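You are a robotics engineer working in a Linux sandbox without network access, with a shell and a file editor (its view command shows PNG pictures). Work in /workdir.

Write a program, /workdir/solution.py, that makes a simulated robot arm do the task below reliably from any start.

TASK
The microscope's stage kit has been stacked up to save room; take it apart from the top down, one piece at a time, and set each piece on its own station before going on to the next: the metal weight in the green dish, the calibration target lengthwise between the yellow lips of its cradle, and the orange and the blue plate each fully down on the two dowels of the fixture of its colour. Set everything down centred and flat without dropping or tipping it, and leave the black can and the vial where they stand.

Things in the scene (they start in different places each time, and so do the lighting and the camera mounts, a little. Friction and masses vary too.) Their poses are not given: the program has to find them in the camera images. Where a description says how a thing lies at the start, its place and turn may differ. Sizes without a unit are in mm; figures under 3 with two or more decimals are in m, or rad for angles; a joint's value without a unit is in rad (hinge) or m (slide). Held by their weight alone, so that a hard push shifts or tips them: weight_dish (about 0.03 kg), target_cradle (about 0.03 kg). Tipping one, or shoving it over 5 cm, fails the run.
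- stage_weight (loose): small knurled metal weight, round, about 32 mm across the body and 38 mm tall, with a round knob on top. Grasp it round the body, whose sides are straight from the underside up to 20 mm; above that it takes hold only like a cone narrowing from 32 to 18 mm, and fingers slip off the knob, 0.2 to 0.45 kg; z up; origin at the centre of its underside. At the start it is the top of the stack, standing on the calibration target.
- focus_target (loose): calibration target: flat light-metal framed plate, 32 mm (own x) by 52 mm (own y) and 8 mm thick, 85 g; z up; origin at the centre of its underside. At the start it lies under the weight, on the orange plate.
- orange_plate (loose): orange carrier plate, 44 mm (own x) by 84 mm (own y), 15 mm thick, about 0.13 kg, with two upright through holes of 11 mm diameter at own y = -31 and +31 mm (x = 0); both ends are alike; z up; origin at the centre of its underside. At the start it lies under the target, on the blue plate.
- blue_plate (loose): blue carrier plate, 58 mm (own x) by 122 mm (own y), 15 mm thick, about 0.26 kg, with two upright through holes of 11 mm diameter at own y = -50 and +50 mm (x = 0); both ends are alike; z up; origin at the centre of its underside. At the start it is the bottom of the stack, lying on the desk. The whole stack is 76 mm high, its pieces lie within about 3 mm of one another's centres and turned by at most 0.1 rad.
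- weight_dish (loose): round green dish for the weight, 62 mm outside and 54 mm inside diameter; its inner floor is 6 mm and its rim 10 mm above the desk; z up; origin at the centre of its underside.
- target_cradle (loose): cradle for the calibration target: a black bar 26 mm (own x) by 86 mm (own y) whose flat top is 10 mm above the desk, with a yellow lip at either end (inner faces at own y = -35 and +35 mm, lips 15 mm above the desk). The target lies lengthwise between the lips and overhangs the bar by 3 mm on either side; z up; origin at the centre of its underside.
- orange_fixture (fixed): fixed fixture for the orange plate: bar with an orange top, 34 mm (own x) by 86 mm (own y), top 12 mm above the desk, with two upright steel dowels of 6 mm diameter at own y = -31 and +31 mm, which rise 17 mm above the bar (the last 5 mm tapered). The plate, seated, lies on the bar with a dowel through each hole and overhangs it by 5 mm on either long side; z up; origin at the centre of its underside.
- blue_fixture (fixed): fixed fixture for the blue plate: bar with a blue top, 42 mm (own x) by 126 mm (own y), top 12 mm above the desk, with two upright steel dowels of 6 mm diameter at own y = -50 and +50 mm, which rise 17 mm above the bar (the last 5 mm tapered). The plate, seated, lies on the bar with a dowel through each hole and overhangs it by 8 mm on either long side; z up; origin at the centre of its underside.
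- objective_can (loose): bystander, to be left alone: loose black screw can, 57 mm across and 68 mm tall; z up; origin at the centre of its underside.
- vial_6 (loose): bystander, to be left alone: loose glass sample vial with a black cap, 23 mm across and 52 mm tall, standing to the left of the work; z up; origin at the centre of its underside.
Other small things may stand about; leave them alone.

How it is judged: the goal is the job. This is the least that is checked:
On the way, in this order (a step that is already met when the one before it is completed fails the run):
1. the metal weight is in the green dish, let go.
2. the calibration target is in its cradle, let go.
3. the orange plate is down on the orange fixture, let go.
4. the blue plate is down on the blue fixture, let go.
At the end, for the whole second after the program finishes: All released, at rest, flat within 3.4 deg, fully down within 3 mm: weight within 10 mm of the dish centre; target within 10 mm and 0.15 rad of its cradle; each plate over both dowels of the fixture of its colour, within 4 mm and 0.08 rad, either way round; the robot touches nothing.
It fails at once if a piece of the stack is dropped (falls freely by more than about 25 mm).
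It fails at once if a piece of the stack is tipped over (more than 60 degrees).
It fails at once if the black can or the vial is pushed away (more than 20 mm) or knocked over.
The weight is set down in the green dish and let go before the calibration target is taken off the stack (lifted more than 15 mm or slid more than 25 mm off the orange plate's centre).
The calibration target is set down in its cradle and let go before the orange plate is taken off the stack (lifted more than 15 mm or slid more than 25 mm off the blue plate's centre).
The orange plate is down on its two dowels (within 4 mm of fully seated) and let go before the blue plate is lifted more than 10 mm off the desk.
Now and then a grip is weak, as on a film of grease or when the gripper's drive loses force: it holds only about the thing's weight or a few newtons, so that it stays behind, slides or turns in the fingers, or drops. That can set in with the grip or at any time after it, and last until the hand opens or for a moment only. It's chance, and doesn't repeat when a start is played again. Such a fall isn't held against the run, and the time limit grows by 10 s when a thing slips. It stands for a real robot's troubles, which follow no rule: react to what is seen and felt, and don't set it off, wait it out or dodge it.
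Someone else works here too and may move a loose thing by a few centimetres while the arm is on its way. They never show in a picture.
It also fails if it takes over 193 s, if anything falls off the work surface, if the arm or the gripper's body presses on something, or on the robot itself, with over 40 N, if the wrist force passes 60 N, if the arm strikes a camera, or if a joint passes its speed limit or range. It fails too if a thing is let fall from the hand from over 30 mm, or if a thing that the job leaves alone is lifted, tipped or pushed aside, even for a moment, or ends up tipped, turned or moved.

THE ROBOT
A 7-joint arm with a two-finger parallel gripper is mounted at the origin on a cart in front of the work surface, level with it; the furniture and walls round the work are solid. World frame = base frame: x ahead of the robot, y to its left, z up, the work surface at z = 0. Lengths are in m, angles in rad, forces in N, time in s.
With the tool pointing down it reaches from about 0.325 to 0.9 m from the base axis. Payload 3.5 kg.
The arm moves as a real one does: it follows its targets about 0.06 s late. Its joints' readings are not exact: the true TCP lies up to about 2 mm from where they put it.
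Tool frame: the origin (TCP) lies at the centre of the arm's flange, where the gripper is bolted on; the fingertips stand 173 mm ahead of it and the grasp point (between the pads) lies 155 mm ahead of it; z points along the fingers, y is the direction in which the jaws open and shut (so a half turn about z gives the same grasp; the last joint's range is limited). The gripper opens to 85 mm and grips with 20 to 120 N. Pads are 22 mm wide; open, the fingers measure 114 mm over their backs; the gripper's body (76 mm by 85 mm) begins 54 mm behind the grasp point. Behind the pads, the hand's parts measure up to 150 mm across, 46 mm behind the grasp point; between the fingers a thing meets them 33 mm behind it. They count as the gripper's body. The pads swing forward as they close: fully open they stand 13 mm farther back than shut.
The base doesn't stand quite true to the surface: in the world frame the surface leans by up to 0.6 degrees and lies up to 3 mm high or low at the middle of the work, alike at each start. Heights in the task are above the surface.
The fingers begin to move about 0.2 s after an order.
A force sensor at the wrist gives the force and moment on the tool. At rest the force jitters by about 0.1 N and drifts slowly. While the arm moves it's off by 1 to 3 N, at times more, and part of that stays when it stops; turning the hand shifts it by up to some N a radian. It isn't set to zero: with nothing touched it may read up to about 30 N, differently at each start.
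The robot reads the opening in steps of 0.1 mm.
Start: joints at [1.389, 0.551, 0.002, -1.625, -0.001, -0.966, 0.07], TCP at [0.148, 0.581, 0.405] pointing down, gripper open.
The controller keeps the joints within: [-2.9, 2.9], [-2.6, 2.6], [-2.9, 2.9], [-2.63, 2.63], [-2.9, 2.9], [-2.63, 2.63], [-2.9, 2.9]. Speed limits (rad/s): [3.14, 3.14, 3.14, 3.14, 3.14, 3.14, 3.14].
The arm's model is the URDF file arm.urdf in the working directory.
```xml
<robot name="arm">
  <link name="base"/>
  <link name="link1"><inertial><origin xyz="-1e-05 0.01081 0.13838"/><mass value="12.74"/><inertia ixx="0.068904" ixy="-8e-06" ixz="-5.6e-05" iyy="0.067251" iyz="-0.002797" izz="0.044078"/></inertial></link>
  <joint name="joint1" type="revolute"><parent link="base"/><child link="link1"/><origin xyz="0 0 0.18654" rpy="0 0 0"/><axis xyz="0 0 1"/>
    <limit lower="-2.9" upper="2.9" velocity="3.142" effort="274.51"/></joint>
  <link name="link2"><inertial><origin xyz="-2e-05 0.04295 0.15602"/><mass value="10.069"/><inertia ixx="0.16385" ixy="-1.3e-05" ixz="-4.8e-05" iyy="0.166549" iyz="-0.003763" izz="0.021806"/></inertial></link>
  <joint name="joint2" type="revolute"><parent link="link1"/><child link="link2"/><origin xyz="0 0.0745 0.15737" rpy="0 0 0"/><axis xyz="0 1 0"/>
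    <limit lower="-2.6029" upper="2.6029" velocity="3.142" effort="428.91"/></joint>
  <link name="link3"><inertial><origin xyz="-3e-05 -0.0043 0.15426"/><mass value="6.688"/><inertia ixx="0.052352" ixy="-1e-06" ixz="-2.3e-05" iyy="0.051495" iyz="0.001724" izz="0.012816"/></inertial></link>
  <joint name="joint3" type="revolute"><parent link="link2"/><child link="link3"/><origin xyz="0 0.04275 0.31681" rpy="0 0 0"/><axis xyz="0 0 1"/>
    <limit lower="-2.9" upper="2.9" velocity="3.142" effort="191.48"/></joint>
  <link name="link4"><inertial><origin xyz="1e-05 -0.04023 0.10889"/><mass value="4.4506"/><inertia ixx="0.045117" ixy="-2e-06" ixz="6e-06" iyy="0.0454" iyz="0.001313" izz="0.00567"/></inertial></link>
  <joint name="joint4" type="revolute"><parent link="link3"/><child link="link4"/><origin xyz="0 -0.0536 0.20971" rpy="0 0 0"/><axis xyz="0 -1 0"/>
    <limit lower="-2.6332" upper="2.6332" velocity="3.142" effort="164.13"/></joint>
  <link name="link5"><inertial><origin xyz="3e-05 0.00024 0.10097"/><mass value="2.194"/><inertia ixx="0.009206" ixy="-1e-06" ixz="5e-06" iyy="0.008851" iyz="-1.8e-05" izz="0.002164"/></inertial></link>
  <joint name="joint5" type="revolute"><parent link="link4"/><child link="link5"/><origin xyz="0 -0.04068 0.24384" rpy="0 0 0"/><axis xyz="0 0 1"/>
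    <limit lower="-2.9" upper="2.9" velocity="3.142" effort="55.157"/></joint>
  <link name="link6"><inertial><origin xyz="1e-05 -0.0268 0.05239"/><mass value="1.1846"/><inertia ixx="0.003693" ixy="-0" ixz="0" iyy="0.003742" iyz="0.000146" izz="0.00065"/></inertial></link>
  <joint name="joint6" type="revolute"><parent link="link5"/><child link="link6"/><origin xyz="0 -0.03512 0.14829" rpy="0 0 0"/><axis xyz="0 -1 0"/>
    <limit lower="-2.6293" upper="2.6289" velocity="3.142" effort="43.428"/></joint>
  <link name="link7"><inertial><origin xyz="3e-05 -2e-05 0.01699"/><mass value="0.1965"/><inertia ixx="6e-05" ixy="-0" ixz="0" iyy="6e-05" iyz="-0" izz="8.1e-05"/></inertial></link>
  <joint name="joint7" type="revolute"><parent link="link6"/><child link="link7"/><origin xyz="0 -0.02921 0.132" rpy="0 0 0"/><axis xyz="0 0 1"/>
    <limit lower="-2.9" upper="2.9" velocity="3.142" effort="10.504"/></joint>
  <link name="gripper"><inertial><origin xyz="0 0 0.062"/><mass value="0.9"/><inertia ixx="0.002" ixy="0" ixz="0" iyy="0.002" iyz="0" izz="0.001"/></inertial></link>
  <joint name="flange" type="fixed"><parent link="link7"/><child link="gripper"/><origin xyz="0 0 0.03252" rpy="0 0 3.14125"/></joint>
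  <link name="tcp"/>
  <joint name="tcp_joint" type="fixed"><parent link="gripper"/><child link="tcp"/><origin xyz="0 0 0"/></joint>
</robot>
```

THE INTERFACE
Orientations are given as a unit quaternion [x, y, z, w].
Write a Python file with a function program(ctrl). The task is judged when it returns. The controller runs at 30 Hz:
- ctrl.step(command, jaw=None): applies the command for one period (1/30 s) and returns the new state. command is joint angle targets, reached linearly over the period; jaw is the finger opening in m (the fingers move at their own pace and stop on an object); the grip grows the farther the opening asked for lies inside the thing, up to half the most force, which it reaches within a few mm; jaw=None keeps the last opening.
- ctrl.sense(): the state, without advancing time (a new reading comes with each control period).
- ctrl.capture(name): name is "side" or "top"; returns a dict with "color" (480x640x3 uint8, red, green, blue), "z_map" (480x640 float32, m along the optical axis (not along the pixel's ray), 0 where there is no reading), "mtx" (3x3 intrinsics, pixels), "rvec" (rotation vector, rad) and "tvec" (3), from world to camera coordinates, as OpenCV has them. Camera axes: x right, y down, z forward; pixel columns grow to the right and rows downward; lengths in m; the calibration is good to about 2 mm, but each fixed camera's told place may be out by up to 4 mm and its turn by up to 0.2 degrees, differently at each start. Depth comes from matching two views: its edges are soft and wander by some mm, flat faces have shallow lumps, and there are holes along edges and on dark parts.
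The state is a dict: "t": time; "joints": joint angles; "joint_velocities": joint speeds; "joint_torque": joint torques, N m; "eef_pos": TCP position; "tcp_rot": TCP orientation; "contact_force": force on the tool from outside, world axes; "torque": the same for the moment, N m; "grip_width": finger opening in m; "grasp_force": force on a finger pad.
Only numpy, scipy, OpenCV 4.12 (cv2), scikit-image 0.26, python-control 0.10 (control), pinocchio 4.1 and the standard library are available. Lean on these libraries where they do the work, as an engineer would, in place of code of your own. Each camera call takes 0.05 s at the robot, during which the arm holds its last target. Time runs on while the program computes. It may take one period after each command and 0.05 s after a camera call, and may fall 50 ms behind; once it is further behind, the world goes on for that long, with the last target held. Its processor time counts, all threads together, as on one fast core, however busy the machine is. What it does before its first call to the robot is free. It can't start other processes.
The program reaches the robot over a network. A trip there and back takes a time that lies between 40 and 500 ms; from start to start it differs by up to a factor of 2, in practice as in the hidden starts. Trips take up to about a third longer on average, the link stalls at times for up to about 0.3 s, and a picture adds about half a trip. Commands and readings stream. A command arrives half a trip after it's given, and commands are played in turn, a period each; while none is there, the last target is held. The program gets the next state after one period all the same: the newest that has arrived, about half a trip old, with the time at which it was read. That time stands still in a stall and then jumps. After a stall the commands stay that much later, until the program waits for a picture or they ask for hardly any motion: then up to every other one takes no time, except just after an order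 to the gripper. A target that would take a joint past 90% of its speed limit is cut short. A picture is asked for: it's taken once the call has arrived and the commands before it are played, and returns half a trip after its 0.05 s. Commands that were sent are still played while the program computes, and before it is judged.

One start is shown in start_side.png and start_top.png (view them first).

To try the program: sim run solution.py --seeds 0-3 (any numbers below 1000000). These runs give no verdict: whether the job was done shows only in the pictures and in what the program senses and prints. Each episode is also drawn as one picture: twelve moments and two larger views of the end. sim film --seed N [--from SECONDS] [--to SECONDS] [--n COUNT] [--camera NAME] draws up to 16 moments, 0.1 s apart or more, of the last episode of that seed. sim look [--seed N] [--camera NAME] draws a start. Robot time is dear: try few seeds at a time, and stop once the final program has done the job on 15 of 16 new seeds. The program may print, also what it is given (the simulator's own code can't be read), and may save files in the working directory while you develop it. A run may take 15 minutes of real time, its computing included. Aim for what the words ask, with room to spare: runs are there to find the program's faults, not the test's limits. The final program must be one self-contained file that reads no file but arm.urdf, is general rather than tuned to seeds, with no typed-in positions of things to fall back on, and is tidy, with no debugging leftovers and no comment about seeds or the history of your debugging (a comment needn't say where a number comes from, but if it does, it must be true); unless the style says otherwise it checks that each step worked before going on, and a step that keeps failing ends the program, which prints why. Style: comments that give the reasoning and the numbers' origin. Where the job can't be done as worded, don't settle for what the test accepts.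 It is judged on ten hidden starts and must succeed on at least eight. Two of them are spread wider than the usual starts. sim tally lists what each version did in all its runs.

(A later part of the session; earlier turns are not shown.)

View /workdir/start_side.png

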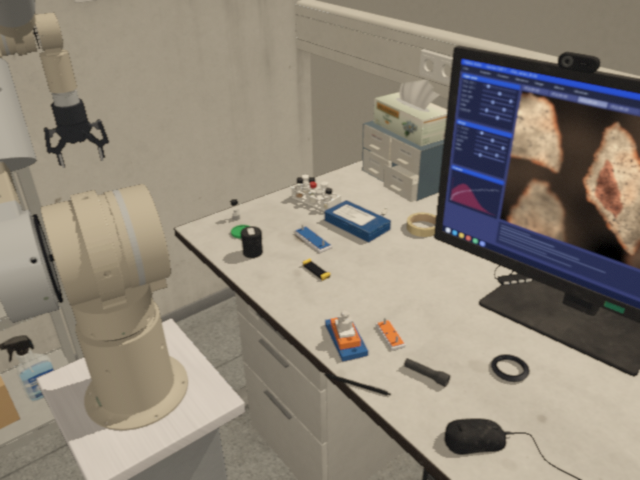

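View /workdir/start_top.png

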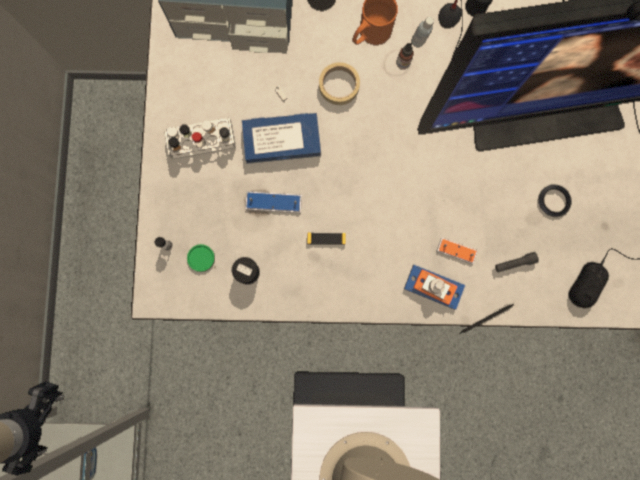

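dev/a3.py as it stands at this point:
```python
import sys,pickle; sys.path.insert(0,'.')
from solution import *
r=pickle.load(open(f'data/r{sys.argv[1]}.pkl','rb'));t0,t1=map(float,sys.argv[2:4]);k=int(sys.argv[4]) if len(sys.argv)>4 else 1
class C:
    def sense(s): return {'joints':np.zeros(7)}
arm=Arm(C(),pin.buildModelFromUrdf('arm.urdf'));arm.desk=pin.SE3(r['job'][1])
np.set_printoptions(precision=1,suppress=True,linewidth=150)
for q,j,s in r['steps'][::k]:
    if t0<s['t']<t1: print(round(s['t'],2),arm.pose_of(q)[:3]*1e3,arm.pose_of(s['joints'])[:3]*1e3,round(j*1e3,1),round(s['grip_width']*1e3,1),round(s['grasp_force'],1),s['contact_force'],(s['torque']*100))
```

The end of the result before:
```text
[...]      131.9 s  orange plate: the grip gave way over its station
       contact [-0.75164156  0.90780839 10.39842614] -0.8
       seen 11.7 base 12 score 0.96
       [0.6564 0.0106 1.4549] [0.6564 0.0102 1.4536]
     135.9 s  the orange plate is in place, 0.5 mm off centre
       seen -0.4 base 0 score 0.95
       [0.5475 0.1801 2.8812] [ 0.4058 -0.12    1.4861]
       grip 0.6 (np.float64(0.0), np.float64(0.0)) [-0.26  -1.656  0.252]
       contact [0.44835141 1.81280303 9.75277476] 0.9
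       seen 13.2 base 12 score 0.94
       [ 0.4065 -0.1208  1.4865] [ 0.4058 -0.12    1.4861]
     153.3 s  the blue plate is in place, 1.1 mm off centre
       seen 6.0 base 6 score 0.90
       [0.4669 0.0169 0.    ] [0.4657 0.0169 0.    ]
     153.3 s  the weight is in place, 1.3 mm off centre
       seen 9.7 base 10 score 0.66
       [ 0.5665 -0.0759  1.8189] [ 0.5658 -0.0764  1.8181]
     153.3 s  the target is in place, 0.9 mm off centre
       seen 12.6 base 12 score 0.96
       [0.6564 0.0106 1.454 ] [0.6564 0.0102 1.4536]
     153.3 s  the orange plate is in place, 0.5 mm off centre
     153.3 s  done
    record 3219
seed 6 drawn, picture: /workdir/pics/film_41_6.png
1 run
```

```bash
cd /workdir; python dev/a3.py 3219 110.5 112.6 4;python dev/a3.py 3219 130.8 132.4 4; sed -i '/print("   \|print(f"   \|print("  ", pose\|self.score = score/d' solution.py; cat solution.py | sed -n 1,560p
```

```bash
cd /workdir; sed -n '561,$p' solution.py
```

```text
110.52 [614.6  14.8   6.3] [614.6  14.8   7.2] 56.0 56.0 0.0 [-8.3 20.1  2.6] [53.7 18.4 32.7]
110.66 [614.6  14.8   5.6] [614.6  14.8   7. ] 56.0 56.0 0.0 [-8.2 20.5  2.4] [55.6 20.9 31.6]
110.79 [614.6  14.8   5.5] [614.7  14.7   6.8] 56.0 56.0 6.4 [-11.6  21.8  14.9] [77.4 45.3 36. ]
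110.92 [614.6  14.8   6.8] [614.7  14.7   6.8] 56.0 56.0 7.3 [-12.2  22.4  17. ] [86.9 50.6 37.1]
111.07 [614.6  14.8   7.6] [614.7  14.7   6.8] 56.0 56.0 7.3 [-12.4  22.5  16.7] [86.7 53.4 37.4]
111.19 [614.6  14.8   9.1] [614.7  14.7   6.9] 56.0 56.0 2.7 [-10.4  21.6   7.7] [70.9 47.4 35.5]
111.33 [614.6  14.8   9.3] [614.6  14.7   7.2] 37.0 56.0 0.0 [-8.1 20.2  1.9] [54.2 18.4 32.7]
111.47 [614.6  14.8   9.3] [614.9  14.7   9.1] 37.0 56.0 0.0 [-8.3 20.3  2.3] [52.6 18.7 30.7]
111.6 [614.6  14.8   9.3] [614.7  14.7   9.2] 37.0 56.0 0.0 [-8.1 20.   2. ] [52.1 20.2 32.1]
111.73 [614.6  14.8   9.3] [614.7  14.7   9.2] 37.0 47.7 0.0 [-8.2 20.1  1.9] [53.7 19.7 30.5]
111.86 [614.6  14.8   9.3] [615.   14.8   9.8] 37.0 41.0 61.7 [-9.1 20.8  7. ] [62.7 43.8 31.4]
111.99 [614.6  14.8   9.3] [614.9  14.7   9.8] 37.0 41.0 61.3 [-8.3 20.7  5.7] [62. 26. 31.]
112.12 [614.6  14.8  10.3] [614.6  14.7   9.4] 37.0 43.2 16.1 [-8.1 20.2  0.5] [56.  17.6 31.2]
112.27 [614.6  14.8  11.3] [614.4  14.7   9.4] 37.0 43.2 16.1 [-8.6 20.3  0.7] [54.2 23.3 31.1]
112.39 [614.6  14.8  11.3] [614.3  14.7  10.4] 37.0 43.2 16.0 [-8.3 20.4  0.6] [54.9 21.9 32.1]
112.53 [614.6  14.8  11.3] [614.8  14.7  11.6] 37.0 43.2 15.9 [-8.4 20.6  1. ] [54.8 19.2 31.5]
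130.86 [656.4  10.2  26.2] [656.2  10.3  27.7] 37.0 40.8 60.7 [-8.4 20.5  1.1] [53.7 22.  31.8]
130.98 [656.4  10.2  26.1] [656.5  10.2  27.1] 37.0 40.8 60.7 [-7.6 20.4  1.2] [52.7 20.  31.7]
131.12 [656.4  10.2  24.7] [656.1  10.2  25.8] 37.0 40.8 60.7 [-8.2 20.4  0.9] [54.8 19.9 30.8]
131.25 [656.4  10.2  24.4] [656.5  10.2  25.9] 37.0 40.8 60.7 [-8.2 20.   1.3] [54.  17.7 32.5]
131.39 [656.4  10.2  23.5] [656.3  10.2  24.3] 37.0 40.8 60.7 [-7.9 20.5  1.2] [53.5 19.2 30.3]
131.53 [656.4  10.2  22.6] [656.3  10.2  24.2] 37.0 40.8 60.7 [-8.2 20.2  1.4] [53.1 19.4 31.2]
131.65 [656.4  10.2  22.3] [656.5  10.2  23.3] 37.0 40.8 60.7 [-8.4 20.2  1. ] [53.  21.1 31.1]
131.79 [656.4  10.2  21. ] [656.1  10.2  22.3] 37.0 40.8 60.7 [-8.3 20.2  1.2] [53.8 22.1 31. ]
131.92 [656.4  10.2  20.9] [656.6  10.2  22.2] 37.0 42.8 21.6 [-8.  20.5  1.5] [52.5 18.4 31.8]
132.06 [656.4  10.2  20.9] [656.5  10.2  21. ] 37.0 43.5 10.6 [-8.2 20.5  3.7] [54.6 21.4 31.6]
132.18 [656.4  10.2  19.9] [656.5  10.2  20.9] 37.0 43.5 9.9 [-8.  20.3  2.8] [52.5 18.7 31.7]
132.32 [656.4  10.2  19.5] [656.5  10.2  20.9] 37.0 43.5 9.9 [-8.3 20.3  3.5] [55.  22.6 31.1]
"""Take the microscope's stage kit apart and set each piece on its station.

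Things are located in the top camera's colour picture, by fitting outlines of
their known size; depth is too lumpy for more than heights and obstacles.  The
camera's told pose is first corrected against the arm's own hand, and the desk's
height is found by touch.  Every piece is then looked at, gripped, carried low,
set down by feel and looked at again; whatever is not right is done once more.

Work is done in the desk frame: the base frame, leaned and raised so that the
desk is z = 0.  A pose is (x, y, yaw), yaw being the direction of a thing's long
side.  The hand's pose is (x, y, z, yaw, lean), for the tips of the shut fingers;
lean is about the jaw axis, so it leaves the pads upright and a held piece flat.
"""
from dataclasses import dataclass, replace
from functools import cached_property

import cv2
import numpy as np
import pinocchio as pin
from scipy import ndimage, optimize
from scipy.spatial.distance import cdist
from scipy.spatial.transform import Rotation
from skimage.graph import route_through_array

MM = 1e-3
DT = 1 / 30
TIP = 173 * MM            # flange to the tips of the shut fingers
TRAVEL_Z = 120 * MM       # empty hand: well over the stack (76) and the can (68)
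WEIGHT_IN_DEPTH = 34 * MM  # the 38 mm weight's height as the depth picture rounds it off
ATTEMPTS = 6              # per piece


@dataclass(frozen=True)
class Thing:
    """What can be seen of a thing from above.  Sizes are the task's, in m."""
    name: str
    colour: str
    length: float
    width: float
    top: float            # height of the top face over the underside
    side: float           # how far the colour reaches down the side faces
    round: bool = False


# The weight's outline is its shoulder.  The metal pieces' sides are as dark as shade.
WEIGHT = Thing("weight", "metal", 32 * MM, 32 * MM, 22 * MM, 0.0, True)
TARGET = Thing("target", "metal", 52 * MM, 32 * MM, 8 * MM, 0.0)
ORANGE = Thing("orange plate", "warm", 84 * MM, 44 * MM, 15 * MM, 15 * MM)
BLUE = Thing("blue plate", "blue", 122 * MM, 58 * MM, 15 * MM, 15 * MM)
DISH = Thing("dish", "green", 62 * MM, 62 * MM, 10 * MM, 10 * MM, True)
CRADLE = Thing("cradle", "lips", 86 * MM, 26 * MM, 12 * MM, 10 * MM)
# In the pictures the fixtures' paint stops 3 mm short of the bars' edges.
ORANGE_FIXTURE = Thing("orange fixture", "warm", 80 * MM, 28 * MM, 12 * MM, 0.0)
BLUE_FIXTURE = Thing("blue fixture", "blue", 120 * MM, 36 * MM, 12 * MM, 0.0)


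@dataclass(frozen=True)
class Move:
    """One piece's way from the stack to its station."""
    piece: Thing
    station: Thing
    level: float          # height of the underside in the stack
    seat: float           # ... on the station
    carry: float          # ... while carried
    tips: float           # height of the fingertips over the underside, gripped
    feel: float           # from this far over the seat the piece goes down by feel
    tolerance: float      # how far off centre it may end


# The tips stay clear of what a piece lies on, and of the dish's rim (4 mm over its
# floor).  A piece can slide down unnoticed by as much as the pads overlap it (13, 6
# and 12 mm), so `feel` and `carry` allow for that, on top of the rim, lips or dowels.
MOVES = (
    Move(WEIGHT, DISH, 38 * MM, 6 * MM, 36 * MM, 7 * MM, 16 * MM, 6 * MM),
    Move(TARGET, CRADLE, 30 * MM, 10 * MM, 36 * MM, 2 * MM, 11 * MM, 6 * MM),
    Move(ORANGE, ORANGE_FIXTURE, 15 * MM, 12 * MM, 44 * MM, 3 * MM, 30 * MM, 3.5 * MM),
    Move(BLUE, BLUE_FIXTURE, 0.0, 12 * MM, 44 * MM, 3 * MM, 30 * MM, 3.5 * MM),
)


class Failure(Exception):
    """The job cannot go on."""


class Retry(Exception):
    """This attempt at a piece went wrong; look again and repeat it."""


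def rot2(angle):
    c, s = np.cos(angle), np.sin(angle)
    return np.array([[c, -s], [s, c]])


def half_turn(angle):
    """The angle modulo half a turn, within +-90 degrees."""
    return (angle + np.pi / 2) % np.pi - np.pi / 2


def unit(v):
    return v / np.linalg.norm(v)


def at_height(pose, z):
    return np.r_[pose[:2], z, pose[3:]]


def distance(a, b):
    return float(np.hypot(a[0] - b[0], a[1] - b[1]))


# ---------------------------------------------------------------- the arm

class Slip(Exception):
    """The grip on a held piece gave way."""


class Arm:
    """Kinematics, smooth moves, moves by feel and the gripper."""

    def __init__(self, ctrl, model):
        self.ctrl, self.model, self.data = ctrl, model, model.createData()
        self.tcp = model.getFrameId("tcp")
        self.desk = pin.SE3.Identity()      # the desk frame in the base frame
        self.state = ctrl.sense()
        self.q = np.array(self.state["joints"])     # the last target given
        self.jaw = None
        self.held = None                    # the opening at which a piece is held

    def forward(self, q):
        """Fingertips' frame in the desk frame."""
        pin.framesForwardKinematics(self.model, self.data, q)
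        return self.desk.actInv(self.data.oMf[self.tcp] * pin.SE3(np.eye(3), np.array([0, 0, TIP])))

    def inverse(self, tips, q, still):
        """Joints for a fingertip frame, from the guess q, with joint `still` left as guessed."""
        goal = self.desk * tips * pin.SE3(np.eye(3), np.array([0, 0, -TIP]))
        q = q.copy()
        free = np.arange(7) != still
        for _ in range(100):
            jac = pin.computeFrameJacobian(self.model, self.data, q, self.tcp, pin.LOCAL_WORLD_ALIGNED)[:, free]
            now = pin.updateFramePlacement(self.model, self.data, self.tcp)
            error = np.r_[goal.translation - now.translation, pin.log3(goal.rotation @ now.rotation.T)]
            if np.abs(error).max() < 1e-5:
                if np.all(np.abs(q) < self.model.upperPositionLimit - 0.04):
                    return q
                break
            dq = np.linalg.solve(jac.T @ jac + 1e-6 * np.eye(6), jac.T @ error)
            q[free] += dq * min(1.0, 0.3 / np.abs(dq).max())
        raise Failure(f"the point {tips.translation.round(3)} is out of reach")

    def joints_for(self, pose):
        """Joints for a hand pose.  Joint 5 is the one kept at zero, because near the
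        base it lines up with joint 7 and would spin."""
        x, y, _, yaw, lean = pose
        bearing = np.arctan2(y, x)
        aside = lean * np.sin(yaw - bearing)
        guess = np.array([bearing + 1.5 * aside, 0.8, -1.5 * aside, -1.9, 0.0, -0.5, bearing - yaw])
        return self.inverse(pin.SE3(pin.rpy.rpyToMatrix(np.pi, lean, yaw), np.array(pose[:3])), guess, 4)

    def pose_of(self, q):
        frame = self.forward(q)
        _, lean, yaw = pin.rpy.matrixToRpy(frame.rotation)
        # Of the equal angles, the one that joint 7 gives.
        bearing = np.arctan2(frame.translation[1], frame.translation[0])
        yaw += 2 * np.pi * np.round((bearing - q[6] - yaw) / (2 * np.pi))
        return np.r_[frame.translation, yaw, lean]

    def spheres(self, pose, opening):
        """Rows (x, y, z, radius) that fill the hand and the wrist, as they measure in
        the pictures.  Below: (across, along the jaw axis, behind the tips, radius) in mm."""
        hand = self.forward(self.joints_for(pose))
        gap, back = opening / 2 / MM, pad_retreat(opening) / MM
        finger = [(3, gap + 7, back + 9, 9), (3, gap + 7, back + 28, 9),
                  (5, gap + 18, back + 48, 14), (5, gap / 2 + 36, 80, 14), (5, 53, 104, 14)]
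        local = [(i * x, j * y, h, r) for x, y, h, r in finger for i in (-1, 1) for j in (-1, 1)]
        local = MM * np.array(local + [(0, 0, h, 40) for h in (105, 135, 160)] + [(0, 0, h, 33) for h in (200, 240, 280)])
        centres = hand.translation + (local[:, :3] * [1, 1, -1]) @ hand.rotation.T
        housing = [self.desk.actInv(self.data.oMi[6].act(np.array([0, y, 0]))) for y in np.linspace(-0.03, 0.06, 4)]
        return np.vstack([np.c_[centres, local[:, 3]], np.c_[housing, np.full(4, 46 * MM)]])

    @property
    def pose(self):
        """Where the hand was last told to be."""
        return self.pose_of(self.q)

    @property
    def sensed(self):
        """Where the hand was at the last reading."""
        return self.pose_of(np.array(self.state["joints"]))

    def step(self, q):
        self.q = q
        self.state = self.ctrl.step(q, self.jaw)
        # A sound grip presses with 60 N and keeps its opening to 0.5 mm.
        if self.held is not None and (self.state["grasp_force"] < 40 or self.state["grip_width"] < self.held - 2 * MM):
            self.held = None
            raise Slip("the grip gave way")

    @property
    def holding(self):
        """Is something between the pads?  If not, they close to what was asked."""
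        return self.state["grip_width"] > self.jaw + 1.5 * MM

    def wait(self, seconds):
        for _ in range(round(seconds / DT)):
            self.step(self.q)

    def settle(self):
        """Wait until the readings, which come late, show the arm at its target."""
        for _ in range(60):
            self.step(self.q)
            if np.abs(self.state["joints"] - self.q).max() < 1.5e-3:
                return

    def follow(self, joints, speed, blend=0.4, turn_rate=2.0):
        """Pass through joint targets at no more than `speed` at the fingertips and
        `turn_rate` (the limit is 3.14 rad/s) at any joint.  A Hann window of
        `blend` seconds rounds off the start, the corners and the stop."""
        joints = np.vstack([self.q, joints])
        points = np.array([self.forward(q).translation for q in joints])
        spans = np.maximum(np.linalg.norm(np.diff(points, axis=0), axis=1) / speed,
                           np.abs(np.diff(joints, axis=0)).max(axis=1) / turn_rate)
        times = np.r_[0.0, np.cumsum(spans + 1e-9)]
        window = np.hanning(round(blend / DT) + 2)[1:-1]
        ticks = np.arange(2 - len(window), np.ceil(times[-1] / DT) + len(window)) * DT
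        path = np.column_stack([np.convolve(np.interp(ticks, times, column), window / window.sum(), "valid")
                                for column in joints.T])
        for i, q in enumerate(path):
            try:
                self.step(q)
            except Slip:
                # Brake along the path instead of stopping dead.
                for ahead in np.cumsum(np.linspace(1, 0, 7)[1:-1]):
                    self.step(np.array([np.interp(i + ahead, np.arange(len(path)), c) for c in path.T]))
                raise

    def move(self, poses, speed, blend=0.4, turn_rate=2.0):
        """Straight lines through hand poses, solved every 20 mm or 0.1 rad."""
        corners = np.vstack([self.pose, poses])
        dense = [np.linspace(a, b, 2 + int(np.abs((b - a) * [50, 50, 50, 10, 10]).max()))[1:]
                 for a, b in zip(corners, corners[1:])]
        self.follow([self.joints_for(p) for p in np.vstack(dense)], speed, blend, turn_rate)

    def move_z(self, z, speed, blend=0.3):
        self.move(at_height(self.pose, z), speed, blend)

    def descend(self, z):
        """Go down to z, the last 4 mm slowly: from 0.1 m/s the arm overshoots by 1.5 mm."""
        if self.pose[2] > z + 6 * MM:
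            self.move_z(z + 4 * MM, 0.12)
        self.move_z(z, 0.025, 0.2)

    def travel(self, goal):
        """Take the empty hand up, upright across at travel height, and down to `goal`."""
        if self.pose[2] < TRAVEL_Z - 30 * MM:
            self.move_z(TRAVEL_Z - 30 * MM, 0.25, 0.25)
        start = self.pose
        line = np.linspace(start, goal, 12)
        line[:, 2] = np.linspace(max(start[2], TRAVEL_Z), max(goal[2], TRAVEL_Z), len(line))
        line[:, 4] = 0.0
        # Bend the line round the base, near which the arm cannot point down.
        reach = np.linalg.norm(line[:, :2], axis=1)
        line[:, :2] *= (np.maximum(reach, min(reach[0], reach[-1], 0.45)) / reach)[:, None]
        if abs(start[4]) > 0.05:
            self.move(line[0], 0.3, 0.6)
        if abs(goal[4]) > 0.05:
            self.move(line[1:], 0.7)
            self.move(np.array([at_height(goal, line[-1, 2]), goal]), 0.2, 0.6)
        else:
            self.move(np.vstack([line[1:], goal]), 0.7)

    def force(self):
        return self.desk.rotation.T @ np.array(self.state["contact_force"])

    def tare(self):
        """The sensor's reading with nothing touched; it changes with every fast move."""
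        self.settle()
        readings = []
        for _ in range(4):
            self.step(self.q)
            readings.append(self.force())
        return np.mean(readings, axis=0)

    def press(self, lowest, zero):
        """Go down until something is felt; the force felt, or None at height `lowest`.

        Against the desk the arm gives only 1 mm for 23 N (measured), and readings
        are late, so the target never leads the last reading by more than 1.4 mm.
        That bounds the force to about 35 N however the link behaves."""
        pose = self.pose
        for _ in range(round(20 / DT)):
            z, force = self.sensed[2], self.force() - zero
            if force[2] > 4.0 or np.linalg.norm(force[:2]) > 8.0:
                self.wait(0.1)
                force = self.force() - zero
                pose[2] = self.sensed[2]    # take the load off again
                self.step(self.joints_for(pose))
                return force
            if z < lowest + 0.3 * MM:
                break
            pose[2] = min(pose[2], max(pose[2] - 0.010 * DT, z - 1.4 * MM, lowest))
            self.step(self.joints_for(pose))
        return None

    def set_jaw(self, opening):
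        """Order an opening, wait until the fingers have stopped and return where."""
        self.held, self.jaw = None, opening
        first, start = self.state["grip_width"], self.state["t"]
        history = []
        for _ in range(90):
            self.step(self.q)
            now, width = self.state["t"], self.state["grip_width"]
            history.append((now, width))
            if abs(width - opening) < 0.7 * MM:
                break
            recent = [w for t, w in history if t > now - 0.2]
            begun = abs(width - first) > 1 * MM or now - start > 1.2
            if begun and len(recent) > 3 and np.ptp(recent) < 0.25 * MM:
                break
        return self.state["grip_width"]


def pad_retreat(opening):
    """How far the tips stand back from where they are when shut.  The pads swing on
    a circle; a 57 mm radius, upright at 11 mm opening, gives the task's 13 mm at 85."""
    return 57 * MM - np.sqrt((57 * MM) ** 2 - (opening / 2 - 5.5 * MM) ** 2)


def reach_of(piece):
    """Radius of a held piece together with the fingers, which are under 20 mm thick."""
    return max(np.hypot(piece.length, piece.width) / 2, piece.width / 2 + 20 * MM)


# ---------------------------------------------------------------- pictures

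class Grid:
    """A raster over the part of the desk in the arm's reach; rows run along x."""
    LOW, HIGH = np.array([0.28, -0.44]), np.array([0.84, 0.64])

    def __init__(self, cell):
        self.cell = cell
        self.shape = tuple(np.round((self.HIGH - self.LOW) / cell).astype(int))
        self.xy = self.LOW + cell * np.moveaxis(np.indices(self.shape), 0, -1)

    def index(self, xy):
        cells = np.round((np.asarray(xy)[..., :2] - self.LOW) / self.cell).astype(int)
        return tuple(np.moveaxis(np.clip(cells, 0, np.array(self.shape) - 1), -1, 0))

    def footprint(self, thing, pose, grow=0.0):
        return inside(thing, (self.xy - pose[:2]) @ rot2(pose[2]), grow)


FINE, COARSE = Grid(2 * MM), Grid(5 * MM)


def inside(thing, local, grow=0.0):
    """Which points, given in a thing's own axes, lie within its outline grown by `grow`."""
    if thing.round:
        return np.linalg.norm(local, axis=-1) < thing.width / 2 + grow
    return (np.abs(local[..., 0]) < thing.length / 2 + grow) & (np.abs(local[..., 1]) < thing.width / 2 + grow)


def rim(thing, near, far):
    """The region, for a template, from `near` to `far` outside a thing's outline."""
    return lambda local: inside(thing, local, far) & ~inside(thing, local, near)


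def told_pose(frame):
    """Base frame to camera frame, as the robot reports it."""
    turn = Rotation.from_rotvec(np.ravel(frame["rvec"])).as_matrix()
    return pin.SE3(turn, np.array(frame["tvec"], float).ravel())


def project(camera, mtx, points):
    rays = (points @ camera.rotation.T + camera.translation) @ mtx.T
    return rays[..., :2] / rays[..., 2:]


def cloud(camera, mtx, depth):
    """The point seen in each pixel; NaN where there is no reading."""
    rows, cols = np.indices(depth.shape)
    z = np.where(depth > 0, depth, np.nan)
    local = np.dstack([(cols - mtx[0, 2]) / mtx[0, 0] * z, (rows - mtx[1, 2]) / mtx[1, 1] * z, z])
    return (local - camera.translation) @ camera.rotation


def near_desk(points):
    return np.all((points[..., :2] > Grid.LOW) & (points[..., :2] < Grid.HIGH), axis=-1) & (np.abs(points[..., 2]) < 15 * MM)


def fit_plane(points):
    """(a, b, c) of the desk z = a x + b y + c, leaving out what lies on it."""
    points = points[near_desk(points)][::5]
    if len(points) < 500:
        raise Failure("the desk is not in view")
    design, keep = np.c_[points[:, :2], np.ones(len(points))], slice(None)
    for _ in range(4):
        plane = np.linalg.lstsq(design[keep], points[keep, 2], rcond=None)[0]
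        keep = np.abs(points[:, 2] - design @ plane) < 6 * MM
    return plane


def plane_frame(plane):
    normal = unit(np.r_[-plane[:2], 1.0])
    return pin.SE3(pin.exp3(np.cross([0.0, 0.0, 1.0], normal)), np.array([0.0, 0.0, plane[2]]))


class Camera:
    """A fixed camera, set up from a first picture with the arm out of the way."""

    def __init__(self, frame):
        self.mtx = np.array(frame["mtx"], float)
        self.told = told_pose(frame)
        points = cloud(self.told, self.mtx, frame["z_map"])
        self.plane = fit_plane(points)
        # The desk is near white: dividing by its colour removes the light's tint.
        self.white = np.median(frame["color"][near_desk(points)], axis=0).astype(np.float32)
        self.pose = self.told * plane_frame(self.plane)     # desk frame to camera frame

    @property
    def eye(self):
        return self.pose.inverse().translation

    def sample(self, image, points):
        """An image's values where a 2-D array of points appears in it."""
        pixels = project(self.pose, self.mtx, points).astype(np.float32)
        return cv2.remap(image, pixels, None, cv2.INTER_CUBIC, borderMode=cv2.BORDER_REPLICATE)


def tint(rgb, colour):
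    """Strength of a colour, little changed by shade: the painted things have 0.3
    to 0.6 in every lighting looked at, the desk and its stains under 0.2."""
    r, g, b = np.moveaxis(rgb, -1, 0)
    excess = {"blue": b - r, "warm": r - b, "green": 1.5 * (g - np.maximum(r, b))}[colour]
    return excess / (np.maximum(np.maximum(r, g), b) + 0.1)


def ramp(values, low, high):
    return np.clip((values - low) / (high - low), 0, 1).astype(np.float32)


class View:
    """One picture, and the finding of things in it."""

    def __init__(self, camera, frame):
        self.camera, self.frame = camera, frame
        self.rgb = frame["color"].astype(np.float32) / camera.white
        self.depth = cv2.medianBlur(frame["z_map"].astype(np.float32), 5)

    def plan(self, z):
        """The picture redrawn on the fine grid, true to scale at height z."""
        return self.camera.sample(self.rgb, np.dstack([FINE.xy, np.full(FINE.shape, z)]))

    @cached_property
    def points(self):
        """The points seen over the grid."""
        camera = self.camera
        points = cloud(camera.pose, camera.mtx, self.depth)
        # Heights count from the desk as this camera's depth has it.
        points[..., 2] = cloud(camera.told * plane_frame(camera.plane), camera.mtx, self.depth)[..., 2]
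        return points[np.all((points[..., :2] > Grid.LOW) & (points[..., :2] < Grid.HIGH), axis=-1)]

    @cached_property
    def relief(self):
        """Height over the desk on the coarse grid; NaN where nothing was seen."""
        relief = np.full(COARSE.shape, -np.inf)
        np.maximum.at(relief, COARSE.index(self.points), self.points[:, 2])
        return np.where(np.isfinite(relief), relief, np.nan)

    def search(self, thing, layers, allowed=True):
        """Best pose and its score (1 is perfect) for a template.  Each layer is an
        image on the fine grid, a region in the thing's own axes and a weight."""
        reach = int(np.hypot(thing.length, thing.width) / 2 / FINE.cell) + 6
        offsets = FINE.cell * (np.moveaxis(np.indices((2 * reach + 1,) * 2), 0, -1) - reach)
        best = (-np.inf, None)
        for yaw in [0.0] if thing.round else np.arange(24) * np.pi / 24:
            local, kernels = offsets @ rot2(yaw), {}
            for image, region, weight in layers:
                mask = region(local)
                kernels.setdefault(id(image), [image, 0.0])[1] += weight * mask / mask.sum()
            score = sum(cv2.filter2D(image, -1, kernel.astype(np.float32)) for image, kernel in kernels.values())
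            score = np.where(allowed, score, -np.inf)
            cell = np.unravel_index(score.argmax(), score.shape)
            if score[cell] > best[0]:
                best = (score[cell], np.r_[FINE.xy[cell], yaw])
        return best

    def find(self, thing, base=0.0, cover=None, least=0.5, allowed=True):
        """Pose of a coloured thing whose underside is at height `base`.  `cover` is
        a thing that may hide its middle, `least` the template score that will do."""
        plan = self.plan(base + thing.top)
        colour = ramp(tint(plan, "warm" if thing.colour == "lips" else thing.colour), 0.15, 0.35)
        if thing is BLUE and cover is not None:     # in the stack most of it shows orange
            colour = np.maximum(colour, ramp(tint(plan, "warm"), 0.15, 0.35))

        def body(local):
            return inside(thing, local, -1 * MM)

        if thing.colour == "lips":
            black = 1 - ramp(plan.max(axis=-1), 0.45, 0.7)
            layers = [(colour, lambda p: body(p) & (np.abs(p[..., 0]) > 35 * MM), 0.7),
                      (black, lambda p: body(p) & (np.abs(p[..., 0]) < 33 * MM) & ~(cover is not None and inside(cover, p)), 0.3)]
        else:
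            layers = [(colour, lambda p: body(p) & ~(cover is not None and inside(cover, p, 2 * MM)), 1.0)]
        score, pose = self.search(thing, layers + [(colour, rim(thing, 1 * MM, 7 * MM), -1.0)], allowed)
        if score < least:
            raise Failure(f"the {thing.name} cannot be seen")
        return self.refine(thing, pose, base, cover)[0]

    def find_metal(self, thing, first, stack, avoid):
        """Rough pose of the weight or the target.  They are the desk's colour, so they
        are told by being colourless, raised, and either on the `stack` (a mask) or new
        since the `first` picture.  The mask `avoid` is not searched."""
        relief = ndimage.gaussian_filter(np.nan_to_num(self.relief).clip(0, 0.1)[COARSE.index(FINE.xy)], 1.5).astype(np.float32)
        # Redrawn at each cell's own height, so that colours and heights line up.
        points = np.dstack([FINE.xy, spread(relief, 4 * COARSE.cell)])
        rgb = self.camera.sample(self.rgb, points)
        new = ramp(np.abs(rgb - self.camera.sample(first.rgb, points)).max(axis=-1), 0.02, 0.06)
        plain = (1 - ramp(np.ptp(rgb, axis=-1) / (rgb.max(axis=-1) + 0.1), 0.2, 0.35)) * ramp(rgb.max(axis=-1), 0.35, 0.5)
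        metal = (plain * np.maximum(new, stack) * ramp(relief, 1.5 * MM, 5 * MM) * ~avoid).astype(np.float32)
        if thing.round:
            # The weight stands some 25 mm over whatever is around it.
            layers = [(relief, lambda p: inside(thing, p, -3 * MM), 1 / (25 * MM)), (relief, rim(thing, 4 * MM, 10 * MM), -1 / (25 * MM))]
            score, pose = self.search(thing, layers, cv2.blur(metal, (11, 11)) > 0.4)
        else:
            score, pose = self.search(thing, [(metal, lambda p: inside(thing, p), 1.0), (metal, rim(thing, 1 * MM, 7 * MM), -1.0)])
        if score < 0.3:
            raise Failure(f"the {thing.name} cannot be seen")
        return pose

    def face_height(self, thing, pose):
        """Height of a thing's top by the depth picture, good to about 3 mm."""
        return np.nanmedian(self.relief[COARSE.footprint(thing, pose, -7 * MM)])

    def region(self, xy, half, height):
        """Mask of the pixels that a square box standing on the desk covers."""
        corners = np.array([[xy[0] + dx, xy[1] + dy, z] for dx in (-half, half) for dy in (-half, half) for z in (0, height)])
        hull = cv2.convexHull(np.round(project(self.camera.pose, self.camera.mtx, corners)).astype(np.int32))
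        return cv2.fillConvexPoly(np.zeros(self.depth.shape, np.uint8), hull, 1) > 0

    def shows_move(self, before, colours, region):
        """Has something of these colours been moved within a region?  The hand and its
        shadow only take colour away, so pixels that have gained it are the sign."""
        low = ~(cloud(self.camera.pose, self.camera.mtx, self.depth)[..., 2] > 90 * MM)    # not the beige arm
        gained = 0
        for colour in colours:
            had = ndimage.binary_dilation(tint(before.rgb, colour) > 0.17)
            gained += np.sum(region & low & ~had & (tint(self.rgb, colour) > 0.3) & (self.rgb.max(axis=-1) > 0.3))
        return gained > 8       # one of the cradle's lips, the smallest mark, covers about 25

    def refine(self, thing, pose, base, cover=None):
        """Fit the outline to the colour edge, to a fraction of a pixel (2.2 mm).
        Returns the pose and the median distance left between outline and edge."""
        if thing.round:
            angles = np.linspace(0, 2 * np.pi, 60, endpoint=False)
            normals = np.c_[np.cos(angles), np.sin(angles)]
            points = normals * thing.width / 2
        else:
            half = np.array([thing.length, thing.width]) / 2
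            points, normals = [], []
```

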